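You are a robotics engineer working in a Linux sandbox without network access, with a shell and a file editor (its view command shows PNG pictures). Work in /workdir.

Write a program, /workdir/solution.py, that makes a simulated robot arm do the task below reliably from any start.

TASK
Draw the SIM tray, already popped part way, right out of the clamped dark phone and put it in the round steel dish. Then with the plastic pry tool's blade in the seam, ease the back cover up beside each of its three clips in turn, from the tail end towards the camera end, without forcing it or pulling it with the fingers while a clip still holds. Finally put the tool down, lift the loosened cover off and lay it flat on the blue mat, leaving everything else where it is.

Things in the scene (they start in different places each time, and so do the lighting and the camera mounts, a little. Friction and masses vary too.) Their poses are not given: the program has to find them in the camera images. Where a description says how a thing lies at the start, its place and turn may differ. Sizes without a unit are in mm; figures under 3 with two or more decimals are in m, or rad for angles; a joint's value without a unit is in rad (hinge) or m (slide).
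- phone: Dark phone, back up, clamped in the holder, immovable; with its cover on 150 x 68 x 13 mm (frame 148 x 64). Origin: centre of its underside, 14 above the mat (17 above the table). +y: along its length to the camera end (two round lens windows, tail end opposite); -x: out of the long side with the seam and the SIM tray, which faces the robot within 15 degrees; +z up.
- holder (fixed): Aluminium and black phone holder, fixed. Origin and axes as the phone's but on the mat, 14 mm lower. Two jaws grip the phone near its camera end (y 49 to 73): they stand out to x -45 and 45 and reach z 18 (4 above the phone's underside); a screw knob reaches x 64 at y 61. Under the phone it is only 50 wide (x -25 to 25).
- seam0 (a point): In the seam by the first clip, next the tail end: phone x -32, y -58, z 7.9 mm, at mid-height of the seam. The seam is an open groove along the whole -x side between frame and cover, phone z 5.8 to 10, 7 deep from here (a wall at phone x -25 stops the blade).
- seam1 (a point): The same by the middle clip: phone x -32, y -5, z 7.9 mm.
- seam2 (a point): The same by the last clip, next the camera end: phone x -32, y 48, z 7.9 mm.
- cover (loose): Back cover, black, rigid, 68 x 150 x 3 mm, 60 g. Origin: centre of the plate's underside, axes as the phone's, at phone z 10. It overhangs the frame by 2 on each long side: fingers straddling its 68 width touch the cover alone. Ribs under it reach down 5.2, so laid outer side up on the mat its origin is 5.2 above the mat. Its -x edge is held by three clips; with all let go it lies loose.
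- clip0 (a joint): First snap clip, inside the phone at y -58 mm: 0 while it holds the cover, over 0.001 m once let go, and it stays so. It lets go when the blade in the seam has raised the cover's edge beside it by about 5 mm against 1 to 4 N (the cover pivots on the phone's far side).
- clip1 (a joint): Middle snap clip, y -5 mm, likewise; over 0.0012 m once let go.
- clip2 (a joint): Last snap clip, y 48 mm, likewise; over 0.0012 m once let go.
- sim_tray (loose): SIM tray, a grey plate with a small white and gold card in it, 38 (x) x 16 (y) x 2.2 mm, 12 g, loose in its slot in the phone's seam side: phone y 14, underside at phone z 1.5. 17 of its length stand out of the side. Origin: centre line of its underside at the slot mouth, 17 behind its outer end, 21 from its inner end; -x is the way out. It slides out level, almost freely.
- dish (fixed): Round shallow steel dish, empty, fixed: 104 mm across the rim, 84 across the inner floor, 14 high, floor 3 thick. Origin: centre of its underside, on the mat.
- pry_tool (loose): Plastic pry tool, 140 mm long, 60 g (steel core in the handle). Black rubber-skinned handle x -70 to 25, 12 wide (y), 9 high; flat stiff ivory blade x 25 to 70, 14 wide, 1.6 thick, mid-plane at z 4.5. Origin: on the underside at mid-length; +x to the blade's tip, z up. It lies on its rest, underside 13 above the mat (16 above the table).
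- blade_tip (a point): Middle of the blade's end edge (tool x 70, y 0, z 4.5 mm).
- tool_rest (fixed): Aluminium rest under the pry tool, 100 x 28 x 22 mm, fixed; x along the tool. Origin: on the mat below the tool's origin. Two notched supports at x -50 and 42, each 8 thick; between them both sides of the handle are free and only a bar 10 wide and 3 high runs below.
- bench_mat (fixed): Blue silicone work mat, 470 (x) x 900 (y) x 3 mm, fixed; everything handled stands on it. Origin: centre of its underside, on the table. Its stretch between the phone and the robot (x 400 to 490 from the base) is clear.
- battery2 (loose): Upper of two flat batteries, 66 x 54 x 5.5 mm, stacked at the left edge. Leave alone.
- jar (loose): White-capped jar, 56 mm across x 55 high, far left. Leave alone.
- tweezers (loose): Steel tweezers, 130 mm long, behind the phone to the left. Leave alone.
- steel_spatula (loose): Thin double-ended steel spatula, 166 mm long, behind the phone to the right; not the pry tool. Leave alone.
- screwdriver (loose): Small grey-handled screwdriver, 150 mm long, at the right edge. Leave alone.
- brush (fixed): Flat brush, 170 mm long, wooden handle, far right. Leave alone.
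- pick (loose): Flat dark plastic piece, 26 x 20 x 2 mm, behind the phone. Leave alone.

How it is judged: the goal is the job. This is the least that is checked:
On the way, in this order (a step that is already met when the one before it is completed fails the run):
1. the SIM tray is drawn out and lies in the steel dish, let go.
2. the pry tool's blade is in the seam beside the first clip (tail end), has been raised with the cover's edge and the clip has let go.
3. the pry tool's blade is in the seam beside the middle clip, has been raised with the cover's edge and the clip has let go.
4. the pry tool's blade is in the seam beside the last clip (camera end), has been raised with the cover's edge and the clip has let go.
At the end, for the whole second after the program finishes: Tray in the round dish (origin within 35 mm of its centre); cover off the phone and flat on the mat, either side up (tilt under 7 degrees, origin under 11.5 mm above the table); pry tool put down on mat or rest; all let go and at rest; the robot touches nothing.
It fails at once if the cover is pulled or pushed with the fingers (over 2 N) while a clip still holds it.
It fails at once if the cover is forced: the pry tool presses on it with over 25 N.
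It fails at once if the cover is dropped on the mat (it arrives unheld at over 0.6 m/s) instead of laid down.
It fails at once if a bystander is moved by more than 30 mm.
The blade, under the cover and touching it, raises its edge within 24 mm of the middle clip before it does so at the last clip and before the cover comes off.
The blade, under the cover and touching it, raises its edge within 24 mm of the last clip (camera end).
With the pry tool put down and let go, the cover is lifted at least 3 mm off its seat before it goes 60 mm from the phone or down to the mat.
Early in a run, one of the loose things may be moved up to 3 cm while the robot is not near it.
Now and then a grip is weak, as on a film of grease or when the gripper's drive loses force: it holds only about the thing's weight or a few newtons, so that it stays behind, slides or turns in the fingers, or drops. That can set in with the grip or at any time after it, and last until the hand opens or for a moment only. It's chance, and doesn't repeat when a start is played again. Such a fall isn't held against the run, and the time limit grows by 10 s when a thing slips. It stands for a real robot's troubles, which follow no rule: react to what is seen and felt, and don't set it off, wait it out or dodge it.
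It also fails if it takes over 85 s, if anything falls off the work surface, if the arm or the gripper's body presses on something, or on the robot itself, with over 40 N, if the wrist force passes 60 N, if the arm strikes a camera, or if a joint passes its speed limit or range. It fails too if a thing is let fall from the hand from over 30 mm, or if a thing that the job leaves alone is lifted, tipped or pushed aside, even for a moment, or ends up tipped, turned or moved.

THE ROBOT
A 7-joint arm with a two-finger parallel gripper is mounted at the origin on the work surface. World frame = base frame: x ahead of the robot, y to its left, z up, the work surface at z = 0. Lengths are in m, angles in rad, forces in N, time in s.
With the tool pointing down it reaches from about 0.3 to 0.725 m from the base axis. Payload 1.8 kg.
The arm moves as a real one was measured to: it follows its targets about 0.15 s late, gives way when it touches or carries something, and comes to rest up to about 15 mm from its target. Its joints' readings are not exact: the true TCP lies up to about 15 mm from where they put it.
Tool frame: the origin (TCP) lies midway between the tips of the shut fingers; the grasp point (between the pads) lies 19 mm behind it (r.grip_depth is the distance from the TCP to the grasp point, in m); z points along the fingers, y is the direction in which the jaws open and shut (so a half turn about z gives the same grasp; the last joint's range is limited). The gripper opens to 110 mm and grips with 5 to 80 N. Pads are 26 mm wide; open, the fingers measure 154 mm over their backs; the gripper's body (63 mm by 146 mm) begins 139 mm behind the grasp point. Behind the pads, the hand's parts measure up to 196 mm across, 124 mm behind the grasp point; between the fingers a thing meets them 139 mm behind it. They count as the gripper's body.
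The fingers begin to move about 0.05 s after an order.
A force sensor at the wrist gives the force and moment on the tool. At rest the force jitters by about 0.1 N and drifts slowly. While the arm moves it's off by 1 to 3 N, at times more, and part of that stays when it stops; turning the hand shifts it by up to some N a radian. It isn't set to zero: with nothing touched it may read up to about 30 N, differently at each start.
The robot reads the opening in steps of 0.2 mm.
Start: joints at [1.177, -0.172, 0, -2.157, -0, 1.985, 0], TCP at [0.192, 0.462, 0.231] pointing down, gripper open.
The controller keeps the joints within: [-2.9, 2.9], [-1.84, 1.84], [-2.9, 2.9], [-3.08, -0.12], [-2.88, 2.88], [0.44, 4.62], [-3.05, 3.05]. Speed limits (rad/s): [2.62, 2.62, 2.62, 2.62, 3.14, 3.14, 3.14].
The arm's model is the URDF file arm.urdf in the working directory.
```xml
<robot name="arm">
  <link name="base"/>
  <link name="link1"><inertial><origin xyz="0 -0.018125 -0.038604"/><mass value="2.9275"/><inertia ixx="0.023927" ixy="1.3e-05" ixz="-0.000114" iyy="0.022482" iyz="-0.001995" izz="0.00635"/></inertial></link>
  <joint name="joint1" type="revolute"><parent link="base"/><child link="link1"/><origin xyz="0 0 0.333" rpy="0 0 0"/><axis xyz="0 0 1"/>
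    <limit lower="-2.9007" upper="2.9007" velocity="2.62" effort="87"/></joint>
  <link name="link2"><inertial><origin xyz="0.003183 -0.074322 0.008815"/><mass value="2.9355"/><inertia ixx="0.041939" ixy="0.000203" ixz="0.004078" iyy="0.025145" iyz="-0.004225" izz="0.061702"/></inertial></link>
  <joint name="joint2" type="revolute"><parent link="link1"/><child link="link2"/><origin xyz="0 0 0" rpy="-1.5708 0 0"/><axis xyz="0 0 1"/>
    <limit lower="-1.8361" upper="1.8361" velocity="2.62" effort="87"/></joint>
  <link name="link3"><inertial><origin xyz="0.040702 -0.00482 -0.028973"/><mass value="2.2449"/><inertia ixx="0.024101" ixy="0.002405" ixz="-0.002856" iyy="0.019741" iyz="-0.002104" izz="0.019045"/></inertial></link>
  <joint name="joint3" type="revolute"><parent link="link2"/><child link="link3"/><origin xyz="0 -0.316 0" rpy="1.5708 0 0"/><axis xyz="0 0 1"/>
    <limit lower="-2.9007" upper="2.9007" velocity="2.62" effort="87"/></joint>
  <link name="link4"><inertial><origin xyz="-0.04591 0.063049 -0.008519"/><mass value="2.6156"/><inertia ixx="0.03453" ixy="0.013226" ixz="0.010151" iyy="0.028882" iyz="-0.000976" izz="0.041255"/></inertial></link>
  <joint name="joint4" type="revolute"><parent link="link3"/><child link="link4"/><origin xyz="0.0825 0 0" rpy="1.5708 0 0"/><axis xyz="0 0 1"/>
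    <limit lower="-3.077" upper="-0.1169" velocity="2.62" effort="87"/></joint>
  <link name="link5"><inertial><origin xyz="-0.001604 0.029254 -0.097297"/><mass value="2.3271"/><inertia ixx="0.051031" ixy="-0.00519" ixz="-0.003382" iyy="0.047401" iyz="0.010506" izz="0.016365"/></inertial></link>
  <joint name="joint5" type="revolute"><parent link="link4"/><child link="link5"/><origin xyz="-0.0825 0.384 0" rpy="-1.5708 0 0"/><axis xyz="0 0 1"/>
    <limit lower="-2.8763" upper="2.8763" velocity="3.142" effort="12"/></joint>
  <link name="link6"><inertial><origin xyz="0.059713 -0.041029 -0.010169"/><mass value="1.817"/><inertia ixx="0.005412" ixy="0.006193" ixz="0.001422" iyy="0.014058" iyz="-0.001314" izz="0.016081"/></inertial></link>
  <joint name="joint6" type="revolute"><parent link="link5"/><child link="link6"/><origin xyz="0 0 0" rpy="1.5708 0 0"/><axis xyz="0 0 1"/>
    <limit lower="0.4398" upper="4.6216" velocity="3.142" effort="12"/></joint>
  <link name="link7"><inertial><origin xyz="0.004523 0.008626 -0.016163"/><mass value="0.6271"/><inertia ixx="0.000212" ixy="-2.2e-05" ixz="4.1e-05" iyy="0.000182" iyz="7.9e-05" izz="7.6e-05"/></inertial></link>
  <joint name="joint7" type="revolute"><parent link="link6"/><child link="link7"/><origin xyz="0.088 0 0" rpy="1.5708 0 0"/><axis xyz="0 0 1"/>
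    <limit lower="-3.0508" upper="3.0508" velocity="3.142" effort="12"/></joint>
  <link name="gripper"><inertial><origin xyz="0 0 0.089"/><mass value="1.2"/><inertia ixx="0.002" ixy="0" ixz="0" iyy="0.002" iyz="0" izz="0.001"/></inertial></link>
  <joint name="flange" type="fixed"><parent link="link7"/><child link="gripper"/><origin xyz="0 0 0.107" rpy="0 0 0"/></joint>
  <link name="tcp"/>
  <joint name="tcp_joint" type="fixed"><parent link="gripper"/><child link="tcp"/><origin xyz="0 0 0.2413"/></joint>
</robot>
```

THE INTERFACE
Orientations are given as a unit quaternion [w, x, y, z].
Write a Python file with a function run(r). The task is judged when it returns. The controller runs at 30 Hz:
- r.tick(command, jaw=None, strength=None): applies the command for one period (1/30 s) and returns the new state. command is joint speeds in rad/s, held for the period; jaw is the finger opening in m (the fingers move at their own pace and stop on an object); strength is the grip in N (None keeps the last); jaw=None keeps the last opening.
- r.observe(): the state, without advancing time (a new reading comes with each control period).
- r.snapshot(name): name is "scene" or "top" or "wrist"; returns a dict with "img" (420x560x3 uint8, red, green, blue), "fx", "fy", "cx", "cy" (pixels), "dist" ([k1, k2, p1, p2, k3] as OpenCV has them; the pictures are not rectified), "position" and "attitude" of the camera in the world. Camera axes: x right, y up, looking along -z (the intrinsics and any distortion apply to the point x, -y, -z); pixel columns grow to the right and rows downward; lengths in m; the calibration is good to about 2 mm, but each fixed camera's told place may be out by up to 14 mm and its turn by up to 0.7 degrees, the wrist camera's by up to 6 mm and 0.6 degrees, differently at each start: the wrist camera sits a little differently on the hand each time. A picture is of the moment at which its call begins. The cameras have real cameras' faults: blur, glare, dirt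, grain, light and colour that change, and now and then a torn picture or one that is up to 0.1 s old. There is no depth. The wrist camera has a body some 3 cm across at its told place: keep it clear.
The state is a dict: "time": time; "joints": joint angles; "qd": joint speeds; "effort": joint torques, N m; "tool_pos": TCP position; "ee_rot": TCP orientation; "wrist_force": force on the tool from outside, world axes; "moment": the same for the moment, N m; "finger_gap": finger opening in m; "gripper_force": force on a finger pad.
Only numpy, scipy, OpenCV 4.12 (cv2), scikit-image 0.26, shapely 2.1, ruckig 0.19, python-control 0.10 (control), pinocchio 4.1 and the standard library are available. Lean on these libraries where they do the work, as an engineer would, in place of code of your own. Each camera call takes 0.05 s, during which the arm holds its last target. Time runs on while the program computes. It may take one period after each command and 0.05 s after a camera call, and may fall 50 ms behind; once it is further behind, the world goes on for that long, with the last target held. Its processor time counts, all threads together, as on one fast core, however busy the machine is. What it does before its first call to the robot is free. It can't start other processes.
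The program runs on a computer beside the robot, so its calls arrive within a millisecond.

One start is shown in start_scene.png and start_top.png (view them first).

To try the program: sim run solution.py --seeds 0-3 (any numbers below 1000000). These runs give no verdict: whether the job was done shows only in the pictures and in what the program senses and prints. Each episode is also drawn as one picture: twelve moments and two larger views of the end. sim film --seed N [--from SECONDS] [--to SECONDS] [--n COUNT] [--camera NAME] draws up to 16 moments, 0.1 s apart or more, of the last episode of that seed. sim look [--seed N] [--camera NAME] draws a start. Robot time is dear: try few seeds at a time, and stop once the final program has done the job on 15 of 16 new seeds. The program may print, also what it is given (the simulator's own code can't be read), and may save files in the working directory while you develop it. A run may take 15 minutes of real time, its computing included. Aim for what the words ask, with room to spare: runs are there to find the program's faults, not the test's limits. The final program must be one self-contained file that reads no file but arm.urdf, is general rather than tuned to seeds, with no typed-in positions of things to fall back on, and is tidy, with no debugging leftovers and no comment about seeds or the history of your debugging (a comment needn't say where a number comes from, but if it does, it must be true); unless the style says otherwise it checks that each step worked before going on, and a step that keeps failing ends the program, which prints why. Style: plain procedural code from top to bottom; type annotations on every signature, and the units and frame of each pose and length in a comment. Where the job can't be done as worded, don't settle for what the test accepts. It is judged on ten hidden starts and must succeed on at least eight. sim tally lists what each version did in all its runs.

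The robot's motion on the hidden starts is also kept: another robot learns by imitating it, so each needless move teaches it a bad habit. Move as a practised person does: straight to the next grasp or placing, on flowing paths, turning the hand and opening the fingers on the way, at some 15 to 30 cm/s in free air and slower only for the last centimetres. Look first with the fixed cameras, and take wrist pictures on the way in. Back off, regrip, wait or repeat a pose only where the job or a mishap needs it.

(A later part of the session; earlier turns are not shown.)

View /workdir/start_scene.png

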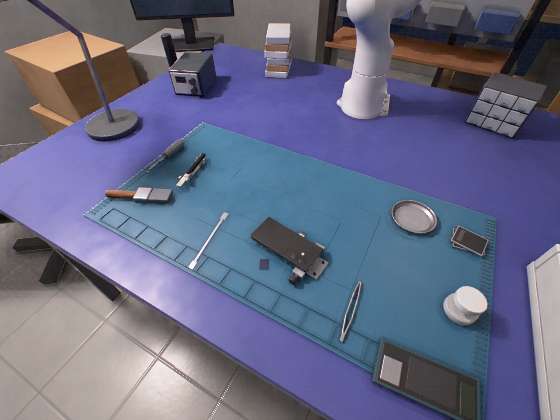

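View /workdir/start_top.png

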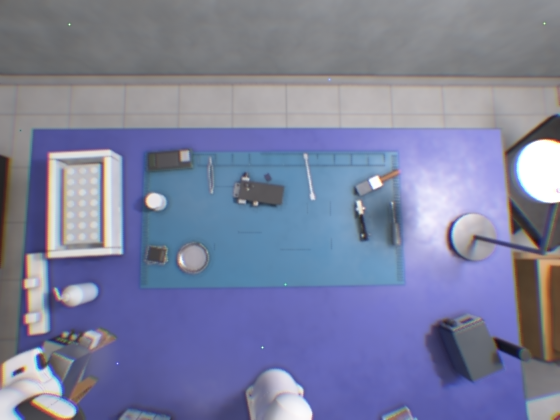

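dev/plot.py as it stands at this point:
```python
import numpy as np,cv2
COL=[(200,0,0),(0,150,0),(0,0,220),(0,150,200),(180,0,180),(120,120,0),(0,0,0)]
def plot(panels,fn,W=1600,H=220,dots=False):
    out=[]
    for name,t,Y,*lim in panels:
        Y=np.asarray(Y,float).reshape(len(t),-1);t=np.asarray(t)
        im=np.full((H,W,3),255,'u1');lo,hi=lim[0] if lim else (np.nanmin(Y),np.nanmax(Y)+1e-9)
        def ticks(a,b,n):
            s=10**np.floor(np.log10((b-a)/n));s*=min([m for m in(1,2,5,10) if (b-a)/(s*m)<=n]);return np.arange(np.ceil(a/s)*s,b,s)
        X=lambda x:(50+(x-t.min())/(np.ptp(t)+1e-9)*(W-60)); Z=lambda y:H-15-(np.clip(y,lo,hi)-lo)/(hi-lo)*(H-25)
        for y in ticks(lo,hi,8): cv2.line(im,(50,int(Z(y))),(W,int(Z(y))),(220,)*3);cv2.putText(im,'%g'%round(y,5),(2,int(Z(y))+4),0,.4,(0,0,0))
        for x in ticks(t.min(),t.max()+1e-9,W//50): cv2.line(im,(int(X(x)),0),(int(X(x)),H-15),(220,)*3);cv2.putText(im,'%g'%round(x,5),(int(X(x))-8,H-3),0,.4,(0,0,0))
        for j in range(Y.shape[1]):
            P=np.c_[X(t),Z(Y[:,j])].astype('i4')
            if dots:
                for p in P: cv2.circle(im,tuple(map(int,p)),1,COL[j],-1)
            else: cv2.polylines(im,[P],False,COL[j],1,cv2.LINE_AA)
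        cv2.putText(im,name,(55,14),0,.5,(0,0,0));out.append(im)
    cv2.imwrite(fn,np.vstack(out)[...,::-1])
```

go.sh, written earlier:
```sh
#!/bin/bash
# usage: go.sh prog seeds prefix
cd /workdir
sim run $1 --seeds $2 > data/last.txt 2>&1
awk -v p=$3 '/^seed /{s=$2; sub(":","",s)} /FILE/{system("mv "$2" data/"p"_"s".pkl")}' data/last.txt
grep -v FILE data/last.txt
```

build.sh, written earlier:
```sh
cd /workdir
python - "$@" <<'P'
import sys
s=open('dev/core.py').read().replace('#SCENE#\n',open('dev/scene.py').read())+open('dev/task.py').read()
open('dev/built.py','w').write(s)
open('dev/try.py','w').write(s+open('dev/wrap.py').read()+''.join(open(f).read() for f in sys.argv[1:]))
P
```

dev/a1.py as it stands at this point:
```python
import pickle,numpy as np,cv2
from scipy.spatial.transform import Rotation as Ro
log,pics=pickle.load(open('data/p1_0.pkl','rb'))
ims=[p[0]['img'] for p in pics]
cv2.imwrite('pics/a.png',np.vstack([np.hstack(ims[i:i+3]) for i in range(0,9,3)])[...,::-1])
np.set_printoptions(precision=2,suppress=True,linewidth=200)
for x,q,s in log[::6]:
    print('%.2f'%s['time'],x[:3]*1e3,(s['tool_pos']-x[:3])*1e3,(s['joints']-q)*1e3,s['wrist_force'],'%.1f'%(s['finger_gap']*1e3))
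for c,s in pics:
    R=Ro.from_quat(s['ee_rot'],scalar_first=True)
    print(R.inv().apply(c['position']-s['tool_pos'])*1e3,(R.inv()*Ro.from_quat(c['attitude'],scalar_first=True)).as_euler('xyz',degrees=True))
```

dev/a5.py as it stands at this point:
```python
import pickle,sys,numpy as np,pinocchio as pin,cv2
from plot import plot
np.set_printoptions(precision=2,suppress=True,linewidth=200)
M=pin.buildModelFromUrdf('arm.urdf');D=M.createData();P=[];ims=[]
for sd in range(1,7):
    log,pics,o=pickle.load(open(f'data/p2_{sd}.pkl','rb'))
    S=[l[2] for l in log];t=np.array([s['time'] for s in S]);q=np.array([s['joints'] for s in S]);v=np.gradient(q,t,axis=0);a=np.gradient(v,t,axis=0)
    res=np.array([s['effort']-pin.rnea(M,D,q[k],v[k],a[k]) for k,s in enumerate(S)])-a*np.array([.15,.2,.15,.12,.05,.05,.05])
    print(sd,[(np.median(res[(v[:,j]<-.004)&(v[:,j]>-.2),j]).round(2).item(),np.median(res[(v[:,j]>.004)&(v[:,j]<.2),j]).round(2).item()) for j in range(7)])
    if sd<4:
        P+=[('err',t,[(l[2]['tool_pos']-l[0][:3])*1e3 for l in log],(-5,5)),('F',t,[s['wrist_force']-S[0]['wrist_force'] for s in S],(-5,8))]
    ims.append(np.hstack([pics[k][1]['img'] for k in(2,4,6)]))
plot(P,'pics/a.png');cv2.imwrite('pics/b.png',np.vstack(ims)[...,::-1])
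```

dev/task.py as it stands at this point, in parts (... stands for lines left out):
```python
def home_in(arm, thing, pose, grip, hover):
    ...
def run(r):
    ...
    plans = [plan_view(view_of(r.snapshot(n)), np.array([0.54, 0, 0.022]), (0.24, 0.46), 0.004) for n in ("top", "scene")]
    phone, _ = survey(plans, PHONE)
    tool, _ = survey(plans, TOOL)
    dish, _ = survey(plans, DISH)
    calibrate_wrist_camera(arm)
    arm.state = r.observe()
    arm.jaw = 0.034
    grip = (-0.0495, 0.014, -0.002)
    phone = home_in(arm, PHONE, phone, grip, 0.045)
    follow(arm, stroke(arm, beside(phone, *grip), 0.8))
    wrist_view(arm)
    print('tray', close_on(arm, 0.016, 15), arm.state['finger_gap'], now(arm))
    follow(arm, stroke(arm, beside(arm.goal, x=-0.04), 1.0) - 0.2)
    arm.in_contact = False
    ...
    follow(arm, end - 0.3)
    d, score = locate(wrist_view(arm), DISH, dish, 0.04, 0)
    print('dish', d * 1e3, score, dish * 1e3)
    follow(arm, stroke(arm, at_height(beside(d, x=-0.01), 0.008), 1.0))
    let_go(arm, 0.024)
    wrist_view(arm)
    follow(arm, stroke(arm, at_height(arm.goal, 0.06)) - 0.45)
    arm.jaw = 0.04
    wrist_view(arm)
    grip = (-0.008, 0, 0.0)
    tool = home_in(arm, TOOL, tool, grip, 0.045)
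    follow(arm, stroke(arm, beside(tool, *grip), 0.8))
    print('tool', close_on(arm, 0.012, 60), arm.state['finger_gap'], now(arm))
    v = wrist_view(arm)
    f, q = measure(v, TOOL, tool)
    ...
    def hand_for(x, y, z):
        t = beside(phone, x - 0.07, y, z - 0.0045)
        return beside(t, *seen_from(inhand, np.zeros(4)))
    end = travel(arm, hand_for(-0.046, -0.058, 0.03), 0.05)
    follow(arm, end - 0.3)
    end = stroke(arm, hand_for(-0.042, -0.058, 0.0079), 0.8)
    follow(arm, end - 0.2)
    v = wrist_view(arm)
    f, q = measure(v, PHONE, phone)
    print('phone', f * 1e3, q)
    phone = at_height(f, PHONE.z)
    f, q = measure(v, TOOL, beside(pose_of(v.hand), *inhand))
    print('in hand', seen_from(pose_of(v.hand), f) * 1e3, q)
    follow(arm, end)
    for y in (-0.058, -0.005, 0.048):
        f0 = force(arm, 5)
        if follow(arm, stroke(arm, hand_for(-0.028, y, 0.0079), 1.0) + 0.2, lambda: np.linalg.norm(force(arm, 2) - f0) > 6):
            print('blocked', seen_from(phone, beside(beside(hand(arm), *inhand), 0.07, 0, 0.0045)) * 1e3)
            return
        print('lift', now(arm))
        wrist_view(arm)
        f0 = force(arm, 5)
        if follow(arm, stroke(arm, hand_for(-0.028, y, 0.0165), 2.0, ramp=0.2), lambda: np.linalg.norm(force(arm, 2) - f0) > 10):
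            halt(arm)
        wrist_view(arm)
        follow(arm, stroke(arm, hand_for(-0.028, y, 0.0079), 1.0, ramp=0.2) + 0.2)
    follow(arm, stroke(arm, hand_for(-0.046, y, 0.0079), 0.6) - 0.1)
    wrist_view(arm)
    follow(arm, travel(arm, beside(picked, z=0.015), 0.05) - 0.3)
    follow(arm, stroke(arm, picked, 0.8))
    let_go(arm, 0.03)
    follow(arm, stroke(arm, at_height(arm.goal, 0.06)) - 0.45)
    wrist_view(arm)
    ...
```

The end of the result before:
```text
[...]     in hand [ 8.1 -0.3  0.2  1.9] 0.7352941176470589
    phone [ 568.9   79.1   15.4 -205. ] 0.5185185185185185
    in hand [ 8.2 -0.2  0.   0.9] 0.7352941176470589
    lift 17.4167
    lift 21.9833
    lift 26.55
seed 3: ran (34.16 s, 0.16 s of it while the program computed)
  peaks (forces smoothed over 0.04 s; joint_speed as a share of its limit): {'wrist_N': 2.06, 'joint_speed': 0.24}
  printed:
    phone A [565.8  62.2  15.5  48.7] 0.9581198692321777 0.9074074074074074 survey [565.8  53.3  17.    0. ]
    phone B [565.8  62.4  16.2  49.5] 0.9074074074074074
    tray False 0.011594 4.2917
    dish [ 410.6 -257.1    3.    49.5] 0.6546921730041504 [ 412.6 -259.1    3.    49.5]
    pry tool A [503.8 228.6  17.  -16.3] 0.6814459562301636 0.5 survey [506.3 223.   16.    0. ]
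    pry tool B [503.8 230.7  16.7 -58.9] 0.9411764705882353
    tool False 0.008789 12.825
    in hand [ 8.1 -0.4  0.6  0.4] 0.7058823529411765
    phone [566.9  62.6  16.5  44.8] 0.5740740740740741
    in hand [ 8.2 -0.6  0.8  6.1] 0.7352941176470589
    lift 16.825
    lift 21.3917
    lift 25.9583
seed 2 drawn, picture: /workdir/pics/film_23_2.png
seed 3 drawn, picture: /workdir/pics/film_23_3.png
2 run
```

```bash
cd /workdir; cat > dev/show.py <<'E'
import pickle,sys,numpy as np,cv2
from plot import plot
exec(open('dev/built.py').read())
log,pics,phone=pickle.load(open(f'data/{sys.argv[1]}.pkl','rb'));t0,t1=map(float,sys.argv[2:4])
S=[l[2] for l in log if t0<=l[2]['time']<=t1];t=[s['time'] for s in S];P=np.array([pose_of(hand_frame(s['joints'])) for s in S])
F=np.array([s['wrist_force'] for s in S]);Mo=np.array([s['moment'] for s in S]);V=np.linalg.norm(np.gradient(P[:,:3],t,axis=0),axis=1)
if phone is not None: P=np.array([seen_from(phone,p) for p in P])
plot([('x',t,P[:,0]*1e3),('y',t,P[:,1]*1e3),('z',t,P[:,2]*1e3),('F',t,F-np.median(F,0)),('M',t,Mo-np.median(Mo,0)),('gap,gf',t,[(s['finger_gap']*1e3,s['gripper_force']) for s in S]),('v',t,V)],'pics/a.png',1700,190)
ims=[]
for n,d,s in pics:
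    if t0<=s['time']<=t1: im=d['img'].copy();cv2.putText(im,'%.2f'%s['time'],(5,20),0,.7,(255,255,0),2);ims.append(im)
ims=ims[:16]
if ims:
    ims+=[ims[0]*0]*(-len(ims)%4);cv2.imwrite('pics/b.png',np.vstack([np.hstack(ims[i:i+4]) for i in range(0,len(ims),4)])[...,::-1])
E
python dev/show.py r_2 3 40; cp pics/b.png pics/c.png; python dev/show.py r_2 16 31
```

View /workdir/pics/a.png

View /workdir/pics/c.png

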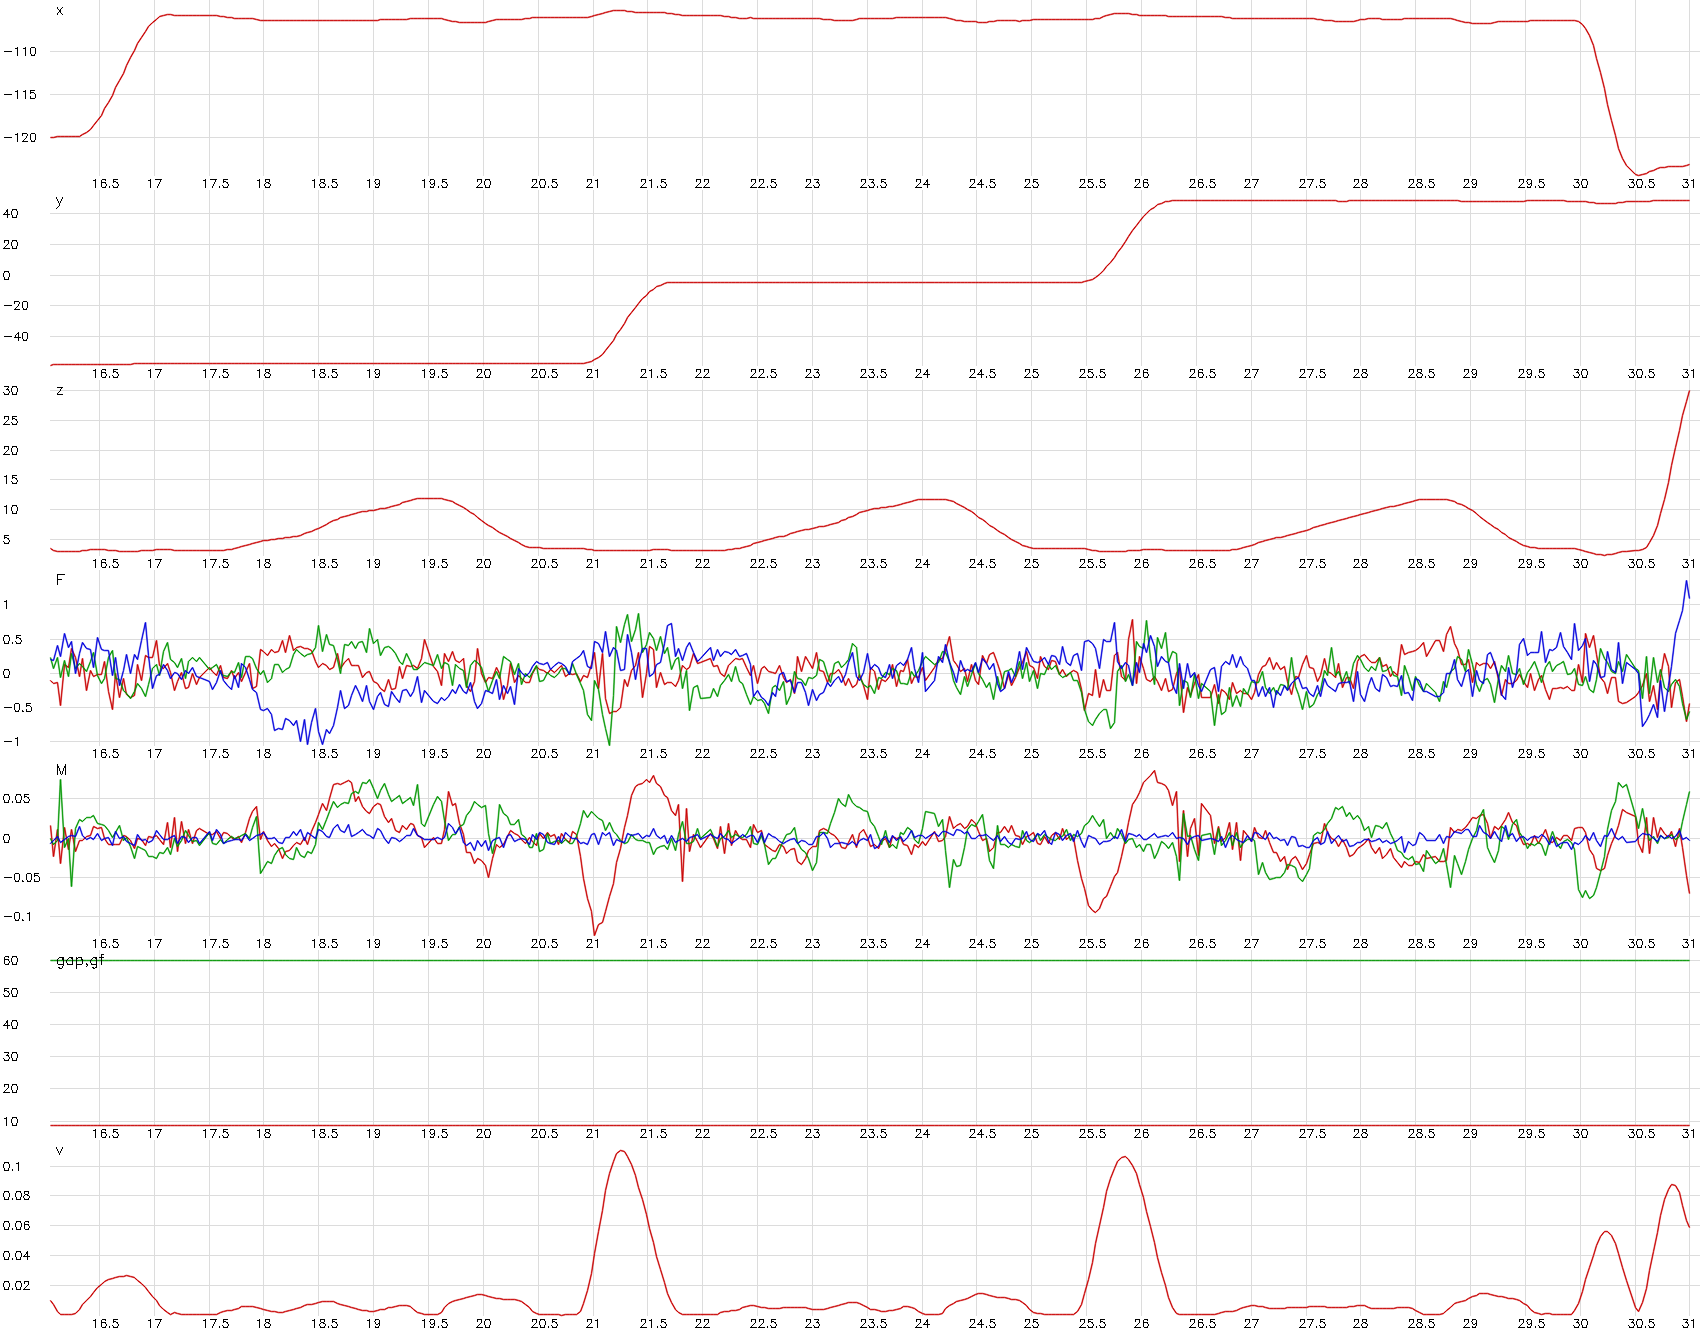

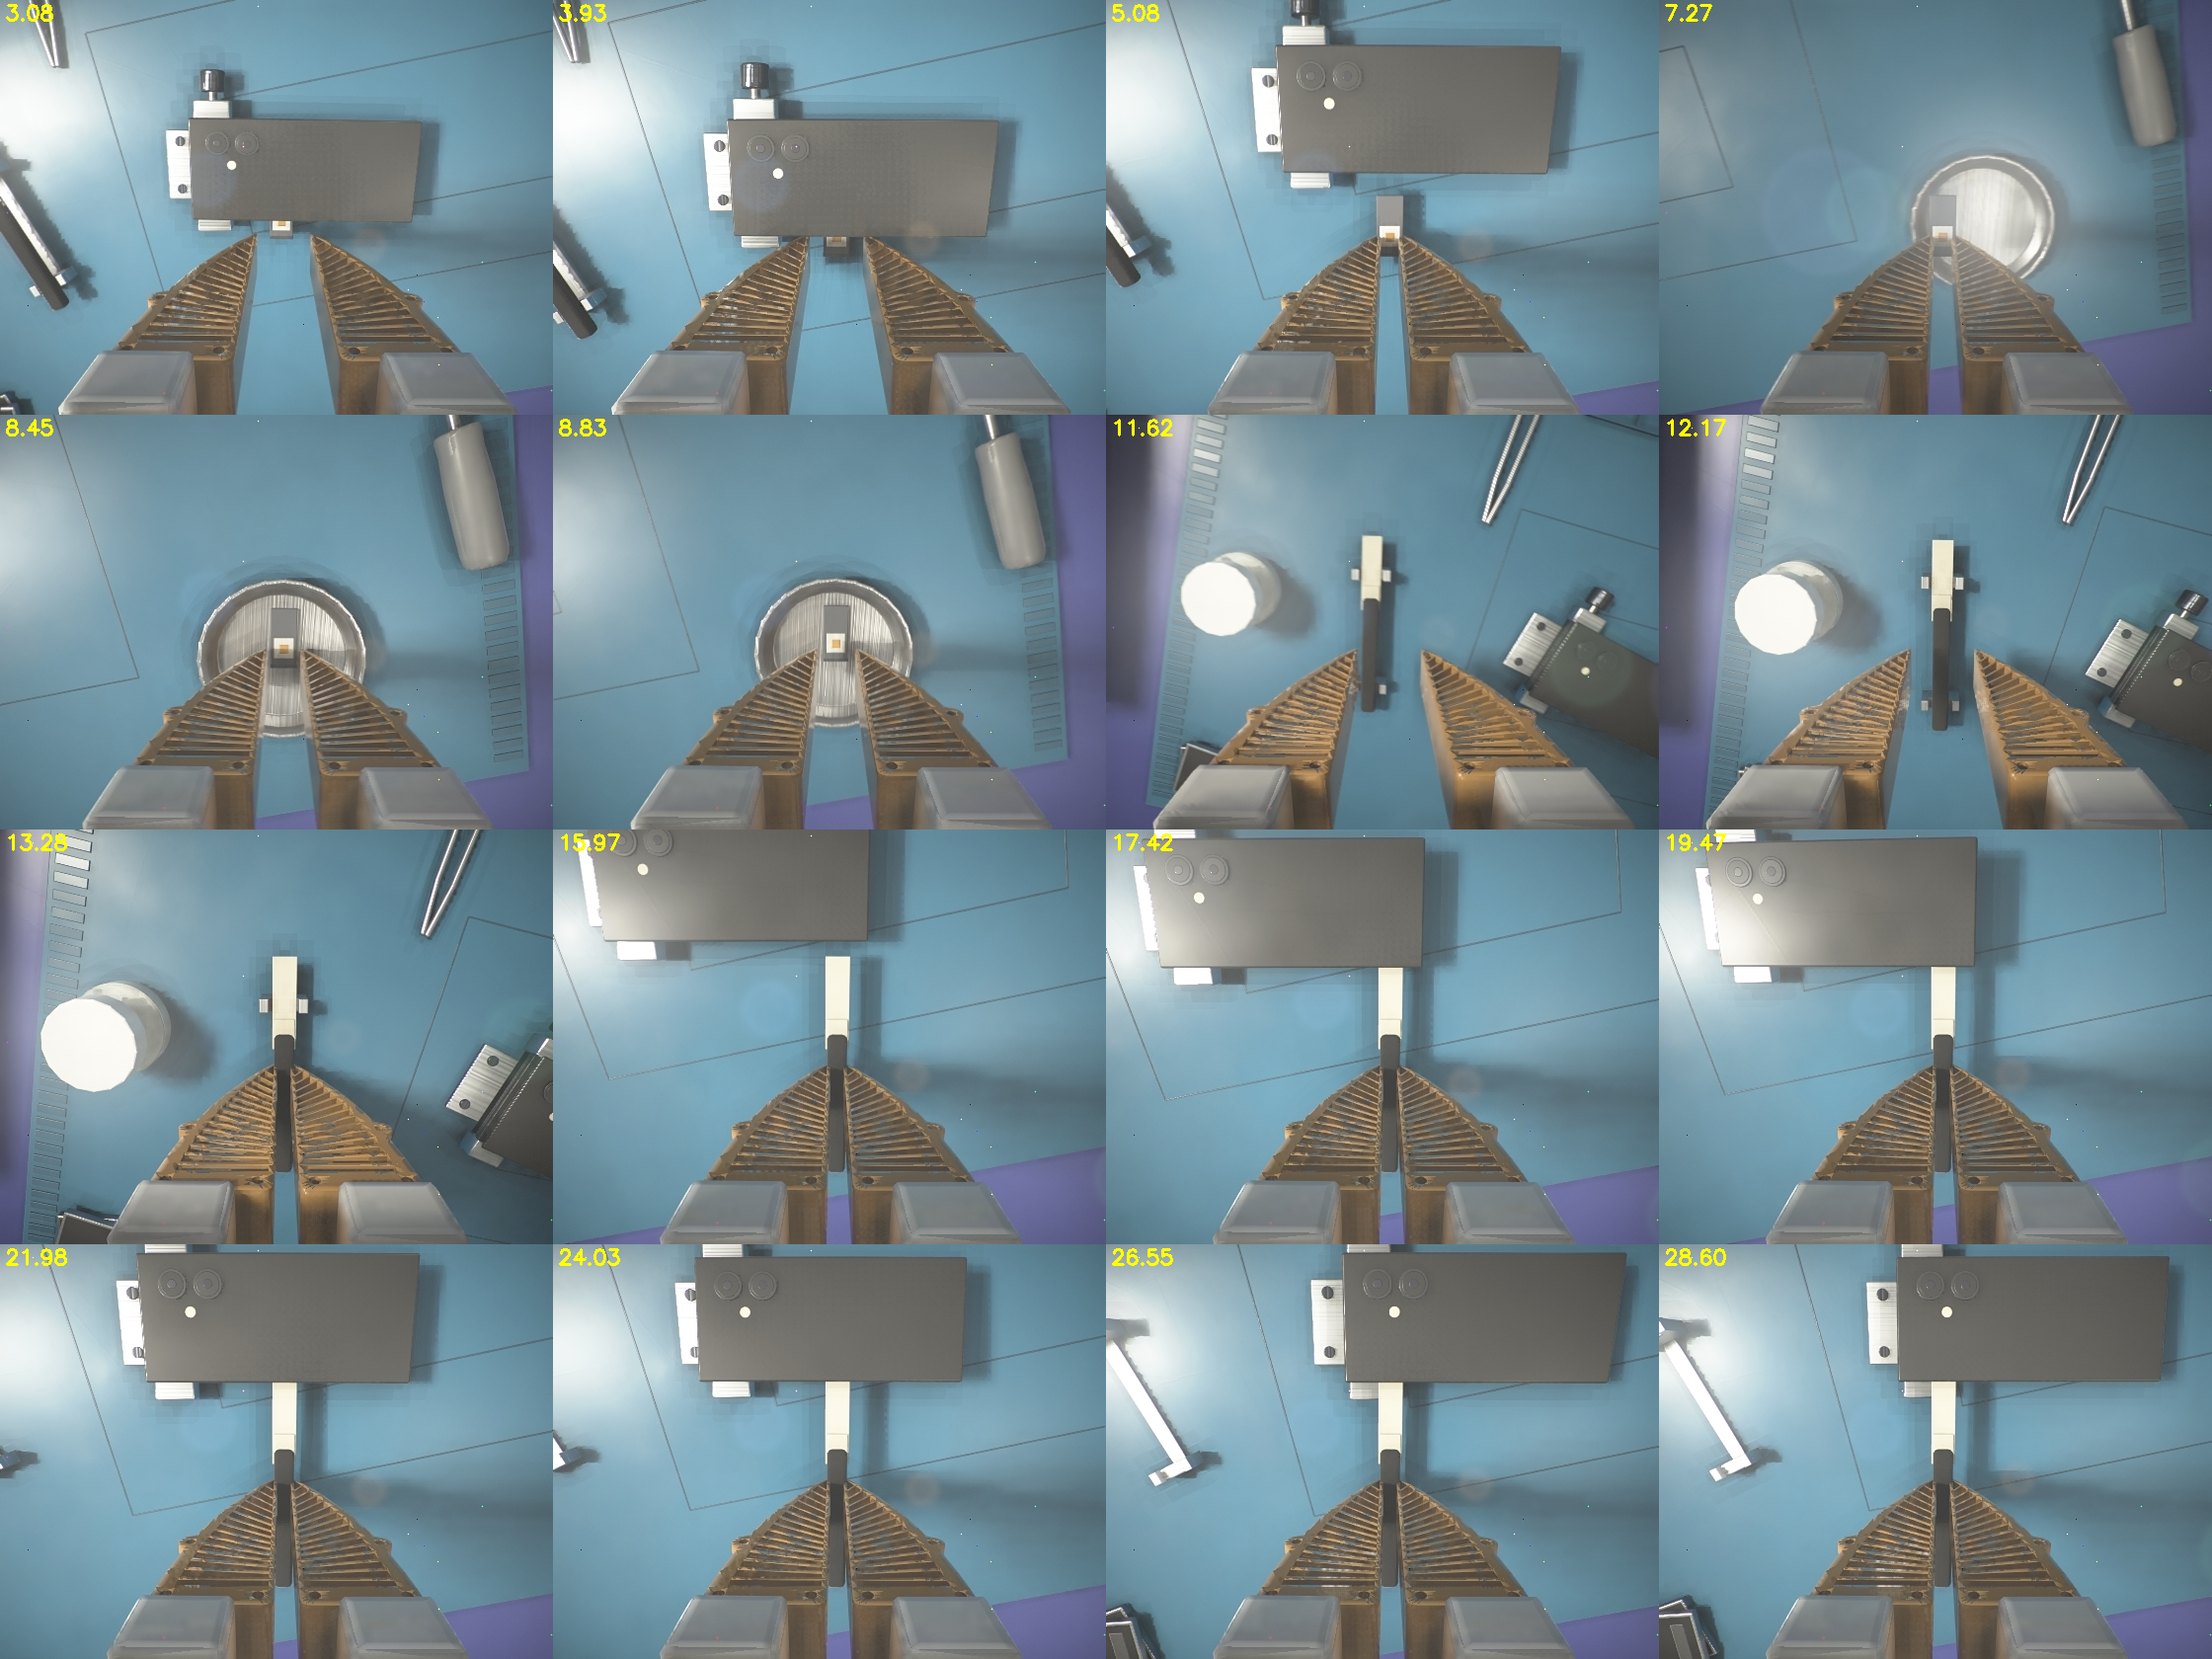

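```bash
cd /workdir; sim film --seed 2 --from 17.5 --to 20.5 --n 6; sim film --seed 2 --camera foo; python dev/show.py r_3 16 30
```

View /workdir/pics/film_23_2.png

View /workdir/pics/a.png

```text
picture: /workdir/pics/part_0_2.png
refused: cameras: scene, top, wrist
```

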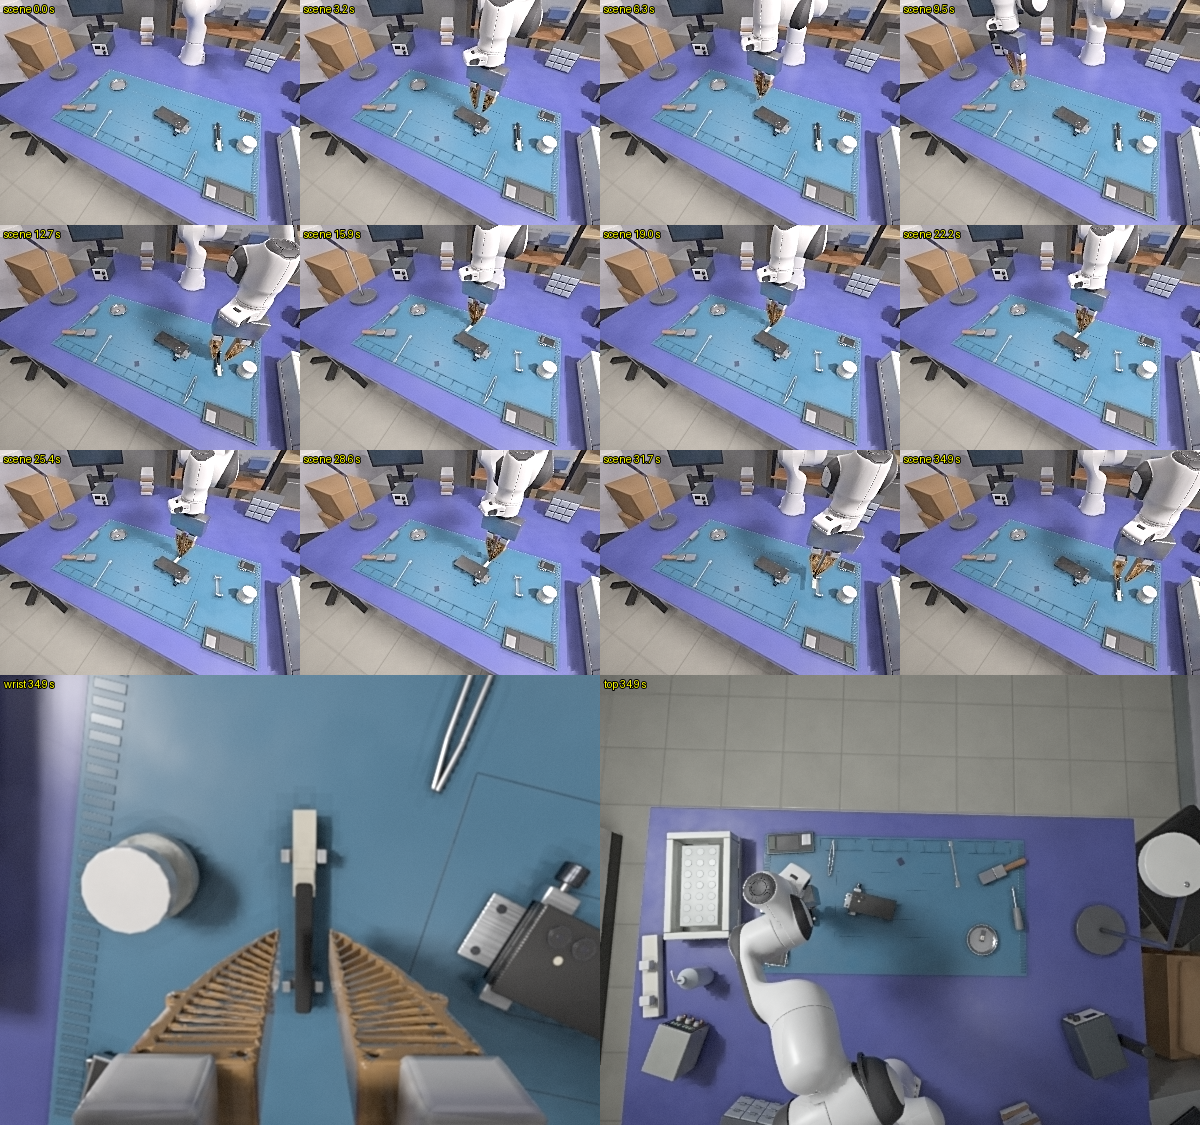

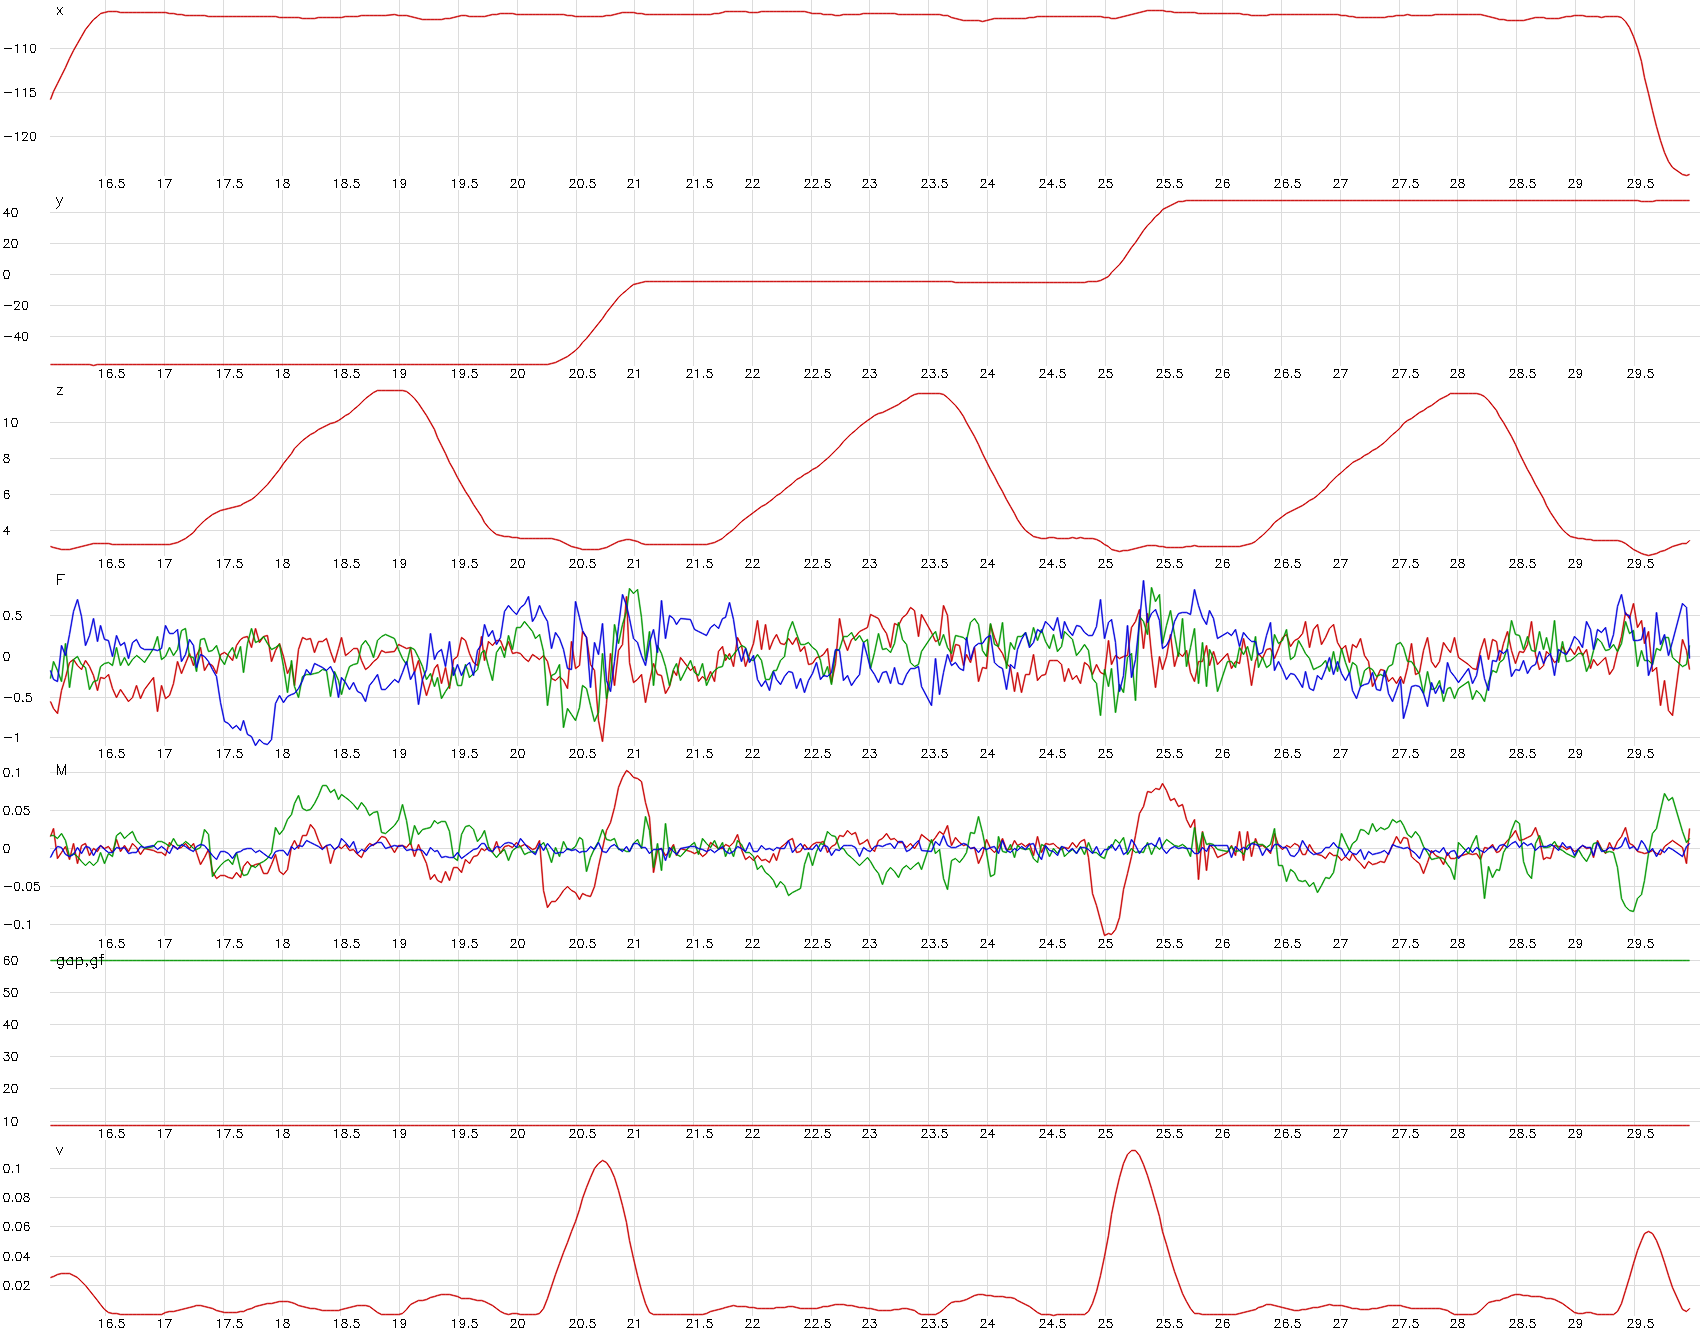

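```bash
cd /workdir; cp dev/task.py dev/task0.py; python - <<'E'
s=open('dev/task.py').read()
a=s.index("    for y in (-0.058, -0.005");b=s.index("    follow(arm, stroke(arm, hand_for(-0.046, y, 0.0079), 0.6)")
s=s[:a]+'''    for y, top in ((-0.058, 4), (-0.058, 7), (-0.005, 7), (0.048, 9), (-0.058, 7)):
        follow(arm, stroke(arm, hand_for(-0.028, y, 0.0079), 1.0) + 0.5)
        f0 = force(arm, 9)
        print('y', y, now(arm))
        for k in range(0, top + 1):
            follow(arm, stroke(arm, hand_for(-0.028, y, 0.0092 + k * .001), .35) + 0.35)
            v = wrist_view(arm)
            fr, q = fit_outline(v, PHONE.outline, frame_of(phone), [.002, .002, .005, .05, .08, .02], (6, 4, 2))
            c = carried(np.linalg.inv(frame_of(phone)) @ fr, np.array([[-.034, -.075, .013], [-.034, .075, .013], [.034, -.075, .013], [.034, .075, .013]]))
            print('  ', k, 'z %.1f' % (seen_from(phone, beside(beside(hand(arm), *inhand), 0.07, 0, 0.0045))[2] * 1e3 - 9.2), 'Fz %.2f' % (force(arm, 8) - f0)[2], c[:, 2] * 1e3 - 13, c[:2, :2].mean(0) * 1e3, round(q, 2))
        follow(arm, stroke(arm, hand_for(-0.028, y, 0.0079), 0.7))
    r.phone = phone
    return
'''+s[b:]
a=s.index("    grip = (-0.0495");b=s.index("    arm.jaw = 0.04\n")
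s=s[:a]+"    phone = home_in(arm, PHONE, phone, (-.0495,.014,0), 0.045)\n"+s[b:]
open('dev/task.py','w').write(s)
E
bash dev/build.sh; dev/go.sh dev/try.py 3 r
```

```text
seed 3: ran (51.16 s, 0.21 s of it while the program computed)
  peaks (forces smoothed over 0.04 s; joint_speed as a share of its limit): {'wrist_N': 2.11, 'joint_speed': 0.24}
  printed:
    phone A [565.8  62.2  15.5  48.7] 0.9581198692321777 0.9074074074074074 survey [565.8  53.3  17.    0. ]
    phone B [565.8  62.4  16.2  49.5] 0.9074074074074074
    pry tool A [503.8 228.6  16.4 -15.6] 0.6744870543479919 0.4411764705882353 survey [506.3 223.   16.    0. ]
    pry tool B [503.8 230.7  16.7 -59. ] 0.9411764705882353
    tool False 0.008789 6.1583
    in hand [ 8.  -0.8  0.8  7.6] 0.7058823529411765
    phone [566.4  62.7  16.4  55.5] 0.5
    in hand [ 8.  -0.6  0.8  5.6] 0.7647058823529411
    y -0.058 10.4583
       0 z -0.4 Fz -0.09 [-1.  -0.4 -1.  -0.5] [-34.  -0.] 0.5
       1 z 0.8 Fz -1.30 [ 0.8 -0.7  1.3 -0.2] [-33.7   0.3] 0.46
       2 z 1.5 Fz -1.28 [-0.3 -0.3 -0.4 -0.5] [-34.2  -0. ] 0.5
       3 z 3.3 Fz -0.79 [-0.8 -0.1 -0.7 -0. ] [-34.1  -0.2] 0.52
       4 z 3.9 Fz -0.78 [-0.6 -0.1 -0.5  0. ] [-34.2  -0.2] 0.5
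    y -0.058 16.5417
       0 z -0.1 Fz -0.10 [ 0.7 -0.9  1.2 -0.3] [-33.8   0.3] 0.46
       1 z 0.8 Fz -0.29 [ 0.9 -0.1  0.9 -0.1] [-33.7   0.3] 0.46
       2 z 1.9 Fz -0.45 [ 0.9 -0.1  1.1  0.1] [-33.8   0.2] 0.52
       3 z 3.0 Fz -0.27 [ 0.9 -0.5  1.4 -0. ] [-33.8   0.2] 0.52
       4 z 4.0 Fz -0.34 [-0.7 -0.1 -0.6  0. ] [-34.3  -0.2] 0.52
       5 z 4.9 Fz -0.45 [-0.2  0.  -0.4 -0.1] [-34.4  -0.2] 0.52
       6 z 6.2 Fz -0.39 [-0.5  0.1 -0.5  0.2] [-34.3  -0.4] 0.52
       7 z 7.0 Fz -0.34 [-0.8  0.1 -0.6  0.4] [-34.2  -0.5] 0.52
    y -0.005 24.875
       0 z -0.2 Fz -0.19 [-0.9  0.  -1.  -0.1] [-34.1  -0.5] 0.44
       1 z 0.7 Fz -0.62 [ 0.2  0.5 -0.6 -0.3] [-34.2  -0.4] 0.5
       2 z 2.1 Fz -0.79 [ 1.6  1.6 -0.5 -0.5] [-34.2  -0.5] 0.52
       3 z 2.7 Fz -1.06 [ 2.2  1.3  0.7 -0.3] [-33.8  -0.1] 0.54
       4 z 4.4 Fz -0.47 [ 4.4  3.7  0.6 -0.1] [-33.9  -0.3] 0.48
       5 z 4.8 Fz -0.44 [4.7 3.9 0.9 0. ] [-33.9  -0.2] 0.52
       6 z 6.4 Fz -0.13 [6.2 6.  0.6 0.4] [-33.5  -0.3] 0.56
       7 z 6.7 Fz -0.25 [6.7 6.  0.9 0.2] [-33.6  -0.2] 0.56
    y 0.048 33.2083
       0 z -0.5 Fz -0.46 [ 0.5  0.1  0.3 -0.1] [-34.   -0.5] 0.56
       1 z 1.1 Fz -0.82 [1.  2.1 0.3 1.4] [-34.1  -0.8] 0.54
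       2 z 1.8 Fz -0.71 [1.9 2.4 0.4 0.9] [-34.2  -0.8] 0.54
       3 z 3.1 Fz -0.73 [3.4 3.  0.4 0. ] [-34.2  -0.7] 0.54
       4 z 3.7 Fz -0.76 [ 4.1  2.9  0.6 -0.7] [-34.1  -0.7] 0.5
       5 z 5.5 Fz -0.54 [ 6.5  3.6  0.7 -2.3] [-33.8  -0.3] 0.56
       6 z 5.7 Fz -0.59 [ 6.7  3.9  0.5 -2.2] [-33.7  -0.4] 0.56
       7 z 7.5 Fz -0.43 [ 8.8  4.5  0.8 -3.4] [-33.4  -0.1] 0.56
       8 z 7.7 Fz -0.27 [ 8.8  5.1  0.7 -3. ] [-33.5  -0.3] 0.57
       9 z 9.4 Fz -0.67 [10.4  9.3 -0.1 -1.2] [-32.8  -0.3] 0.52
    y -0.058 43.0417
       0 z -0.2 Fz 0.07 [ 1.  -1.   1.8 -0.2] [-33.6   0.1] 0.5
       1 z 0.6 Fz -0.12 [ 1.3 -0.4  1.6 -0.1] [-33.6   0.1] 0.54
       2 z 2.2 Fz -0.21 [ 2.   1.3  0.5 -0.1] [-33.6   0.1] 0.48
       3 z 2.8 Fz -0.23 [ 2.   2.5 -1.1 -0.7] [-34.   -0.2] 0.54
       4 z 4.2 Fz -0.16 [ 1.9  2.3 -1.  -0.5] [-34.1  -0.3] 0.56
       5 z 4.8 Fz -0.31 [ 1.8  2.3 -0.9 -0.5] [-34.1  -0.3] 0.56
       6 z 6.3 Fz -0.35 [ 1.2  1.6 -0.4 -0. ] [-34.1  -0.5] 0.54
       7 z 6.8 Fz -0.12 [ 1.3  1.6 -0.4 -0.1] [-34.3  -0.5] 0.56
seed 3 drawn, picture: /workdir/pics/film_24_3.png
1 run
```

```bash
cd /workdir; python - <<'E'
import pickle,cv2,numpy as np
exec(open('dev/built.py').read())
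log,pics,ph=pickle.load(open('data/r_2.pkl','rb'))
class R:
    def observe(s): return pics[2][2]
    def snapshot(s,n): return pics[2][1]
arm=take_over(R());calibrate_wrist_camera(arm)
def ov(t,pose,z,half):
    n,d,s=min(pics,key=lambda p:abs(p[2]['time']-t));v=view_of(d);H=hand_frame(s['joints']);v.frame=H@arm.camera_mount
    X,Y=np.meshgrid(np.arange(half[0],half[1],-.000125),np.arange(.02,-.02,-.000125),indexing='ij')
    uv=project(v,carried(frame_of(at_height(pose_of(H),0)),np.stack([X,Y,X*0+z],-1))).astype('f4');im=cv2.remap(v.img,uv,None,cv2.INTER_CUBIC)
    for k in range(0,len(im),40): cv2.line(im,(0,k),(15,k),(255,255,0));cv2.putText(im,'%d'%round(X[k,0]*1e3),(16,k+4),0,.4,(255,255,0))
    return im
cv2.imwrite('pics/a.png',np.hstack([ov(5.08,0,.0207,(.085,-.07)),ov(8.83,0,.0082,(.085,-.07)),ov(13.28,0,.025,(.085,-.07)),ov(15.97,0,.031,(.085,-.07))])[...,::-1])
E
```

View /workdir/pics/a.png

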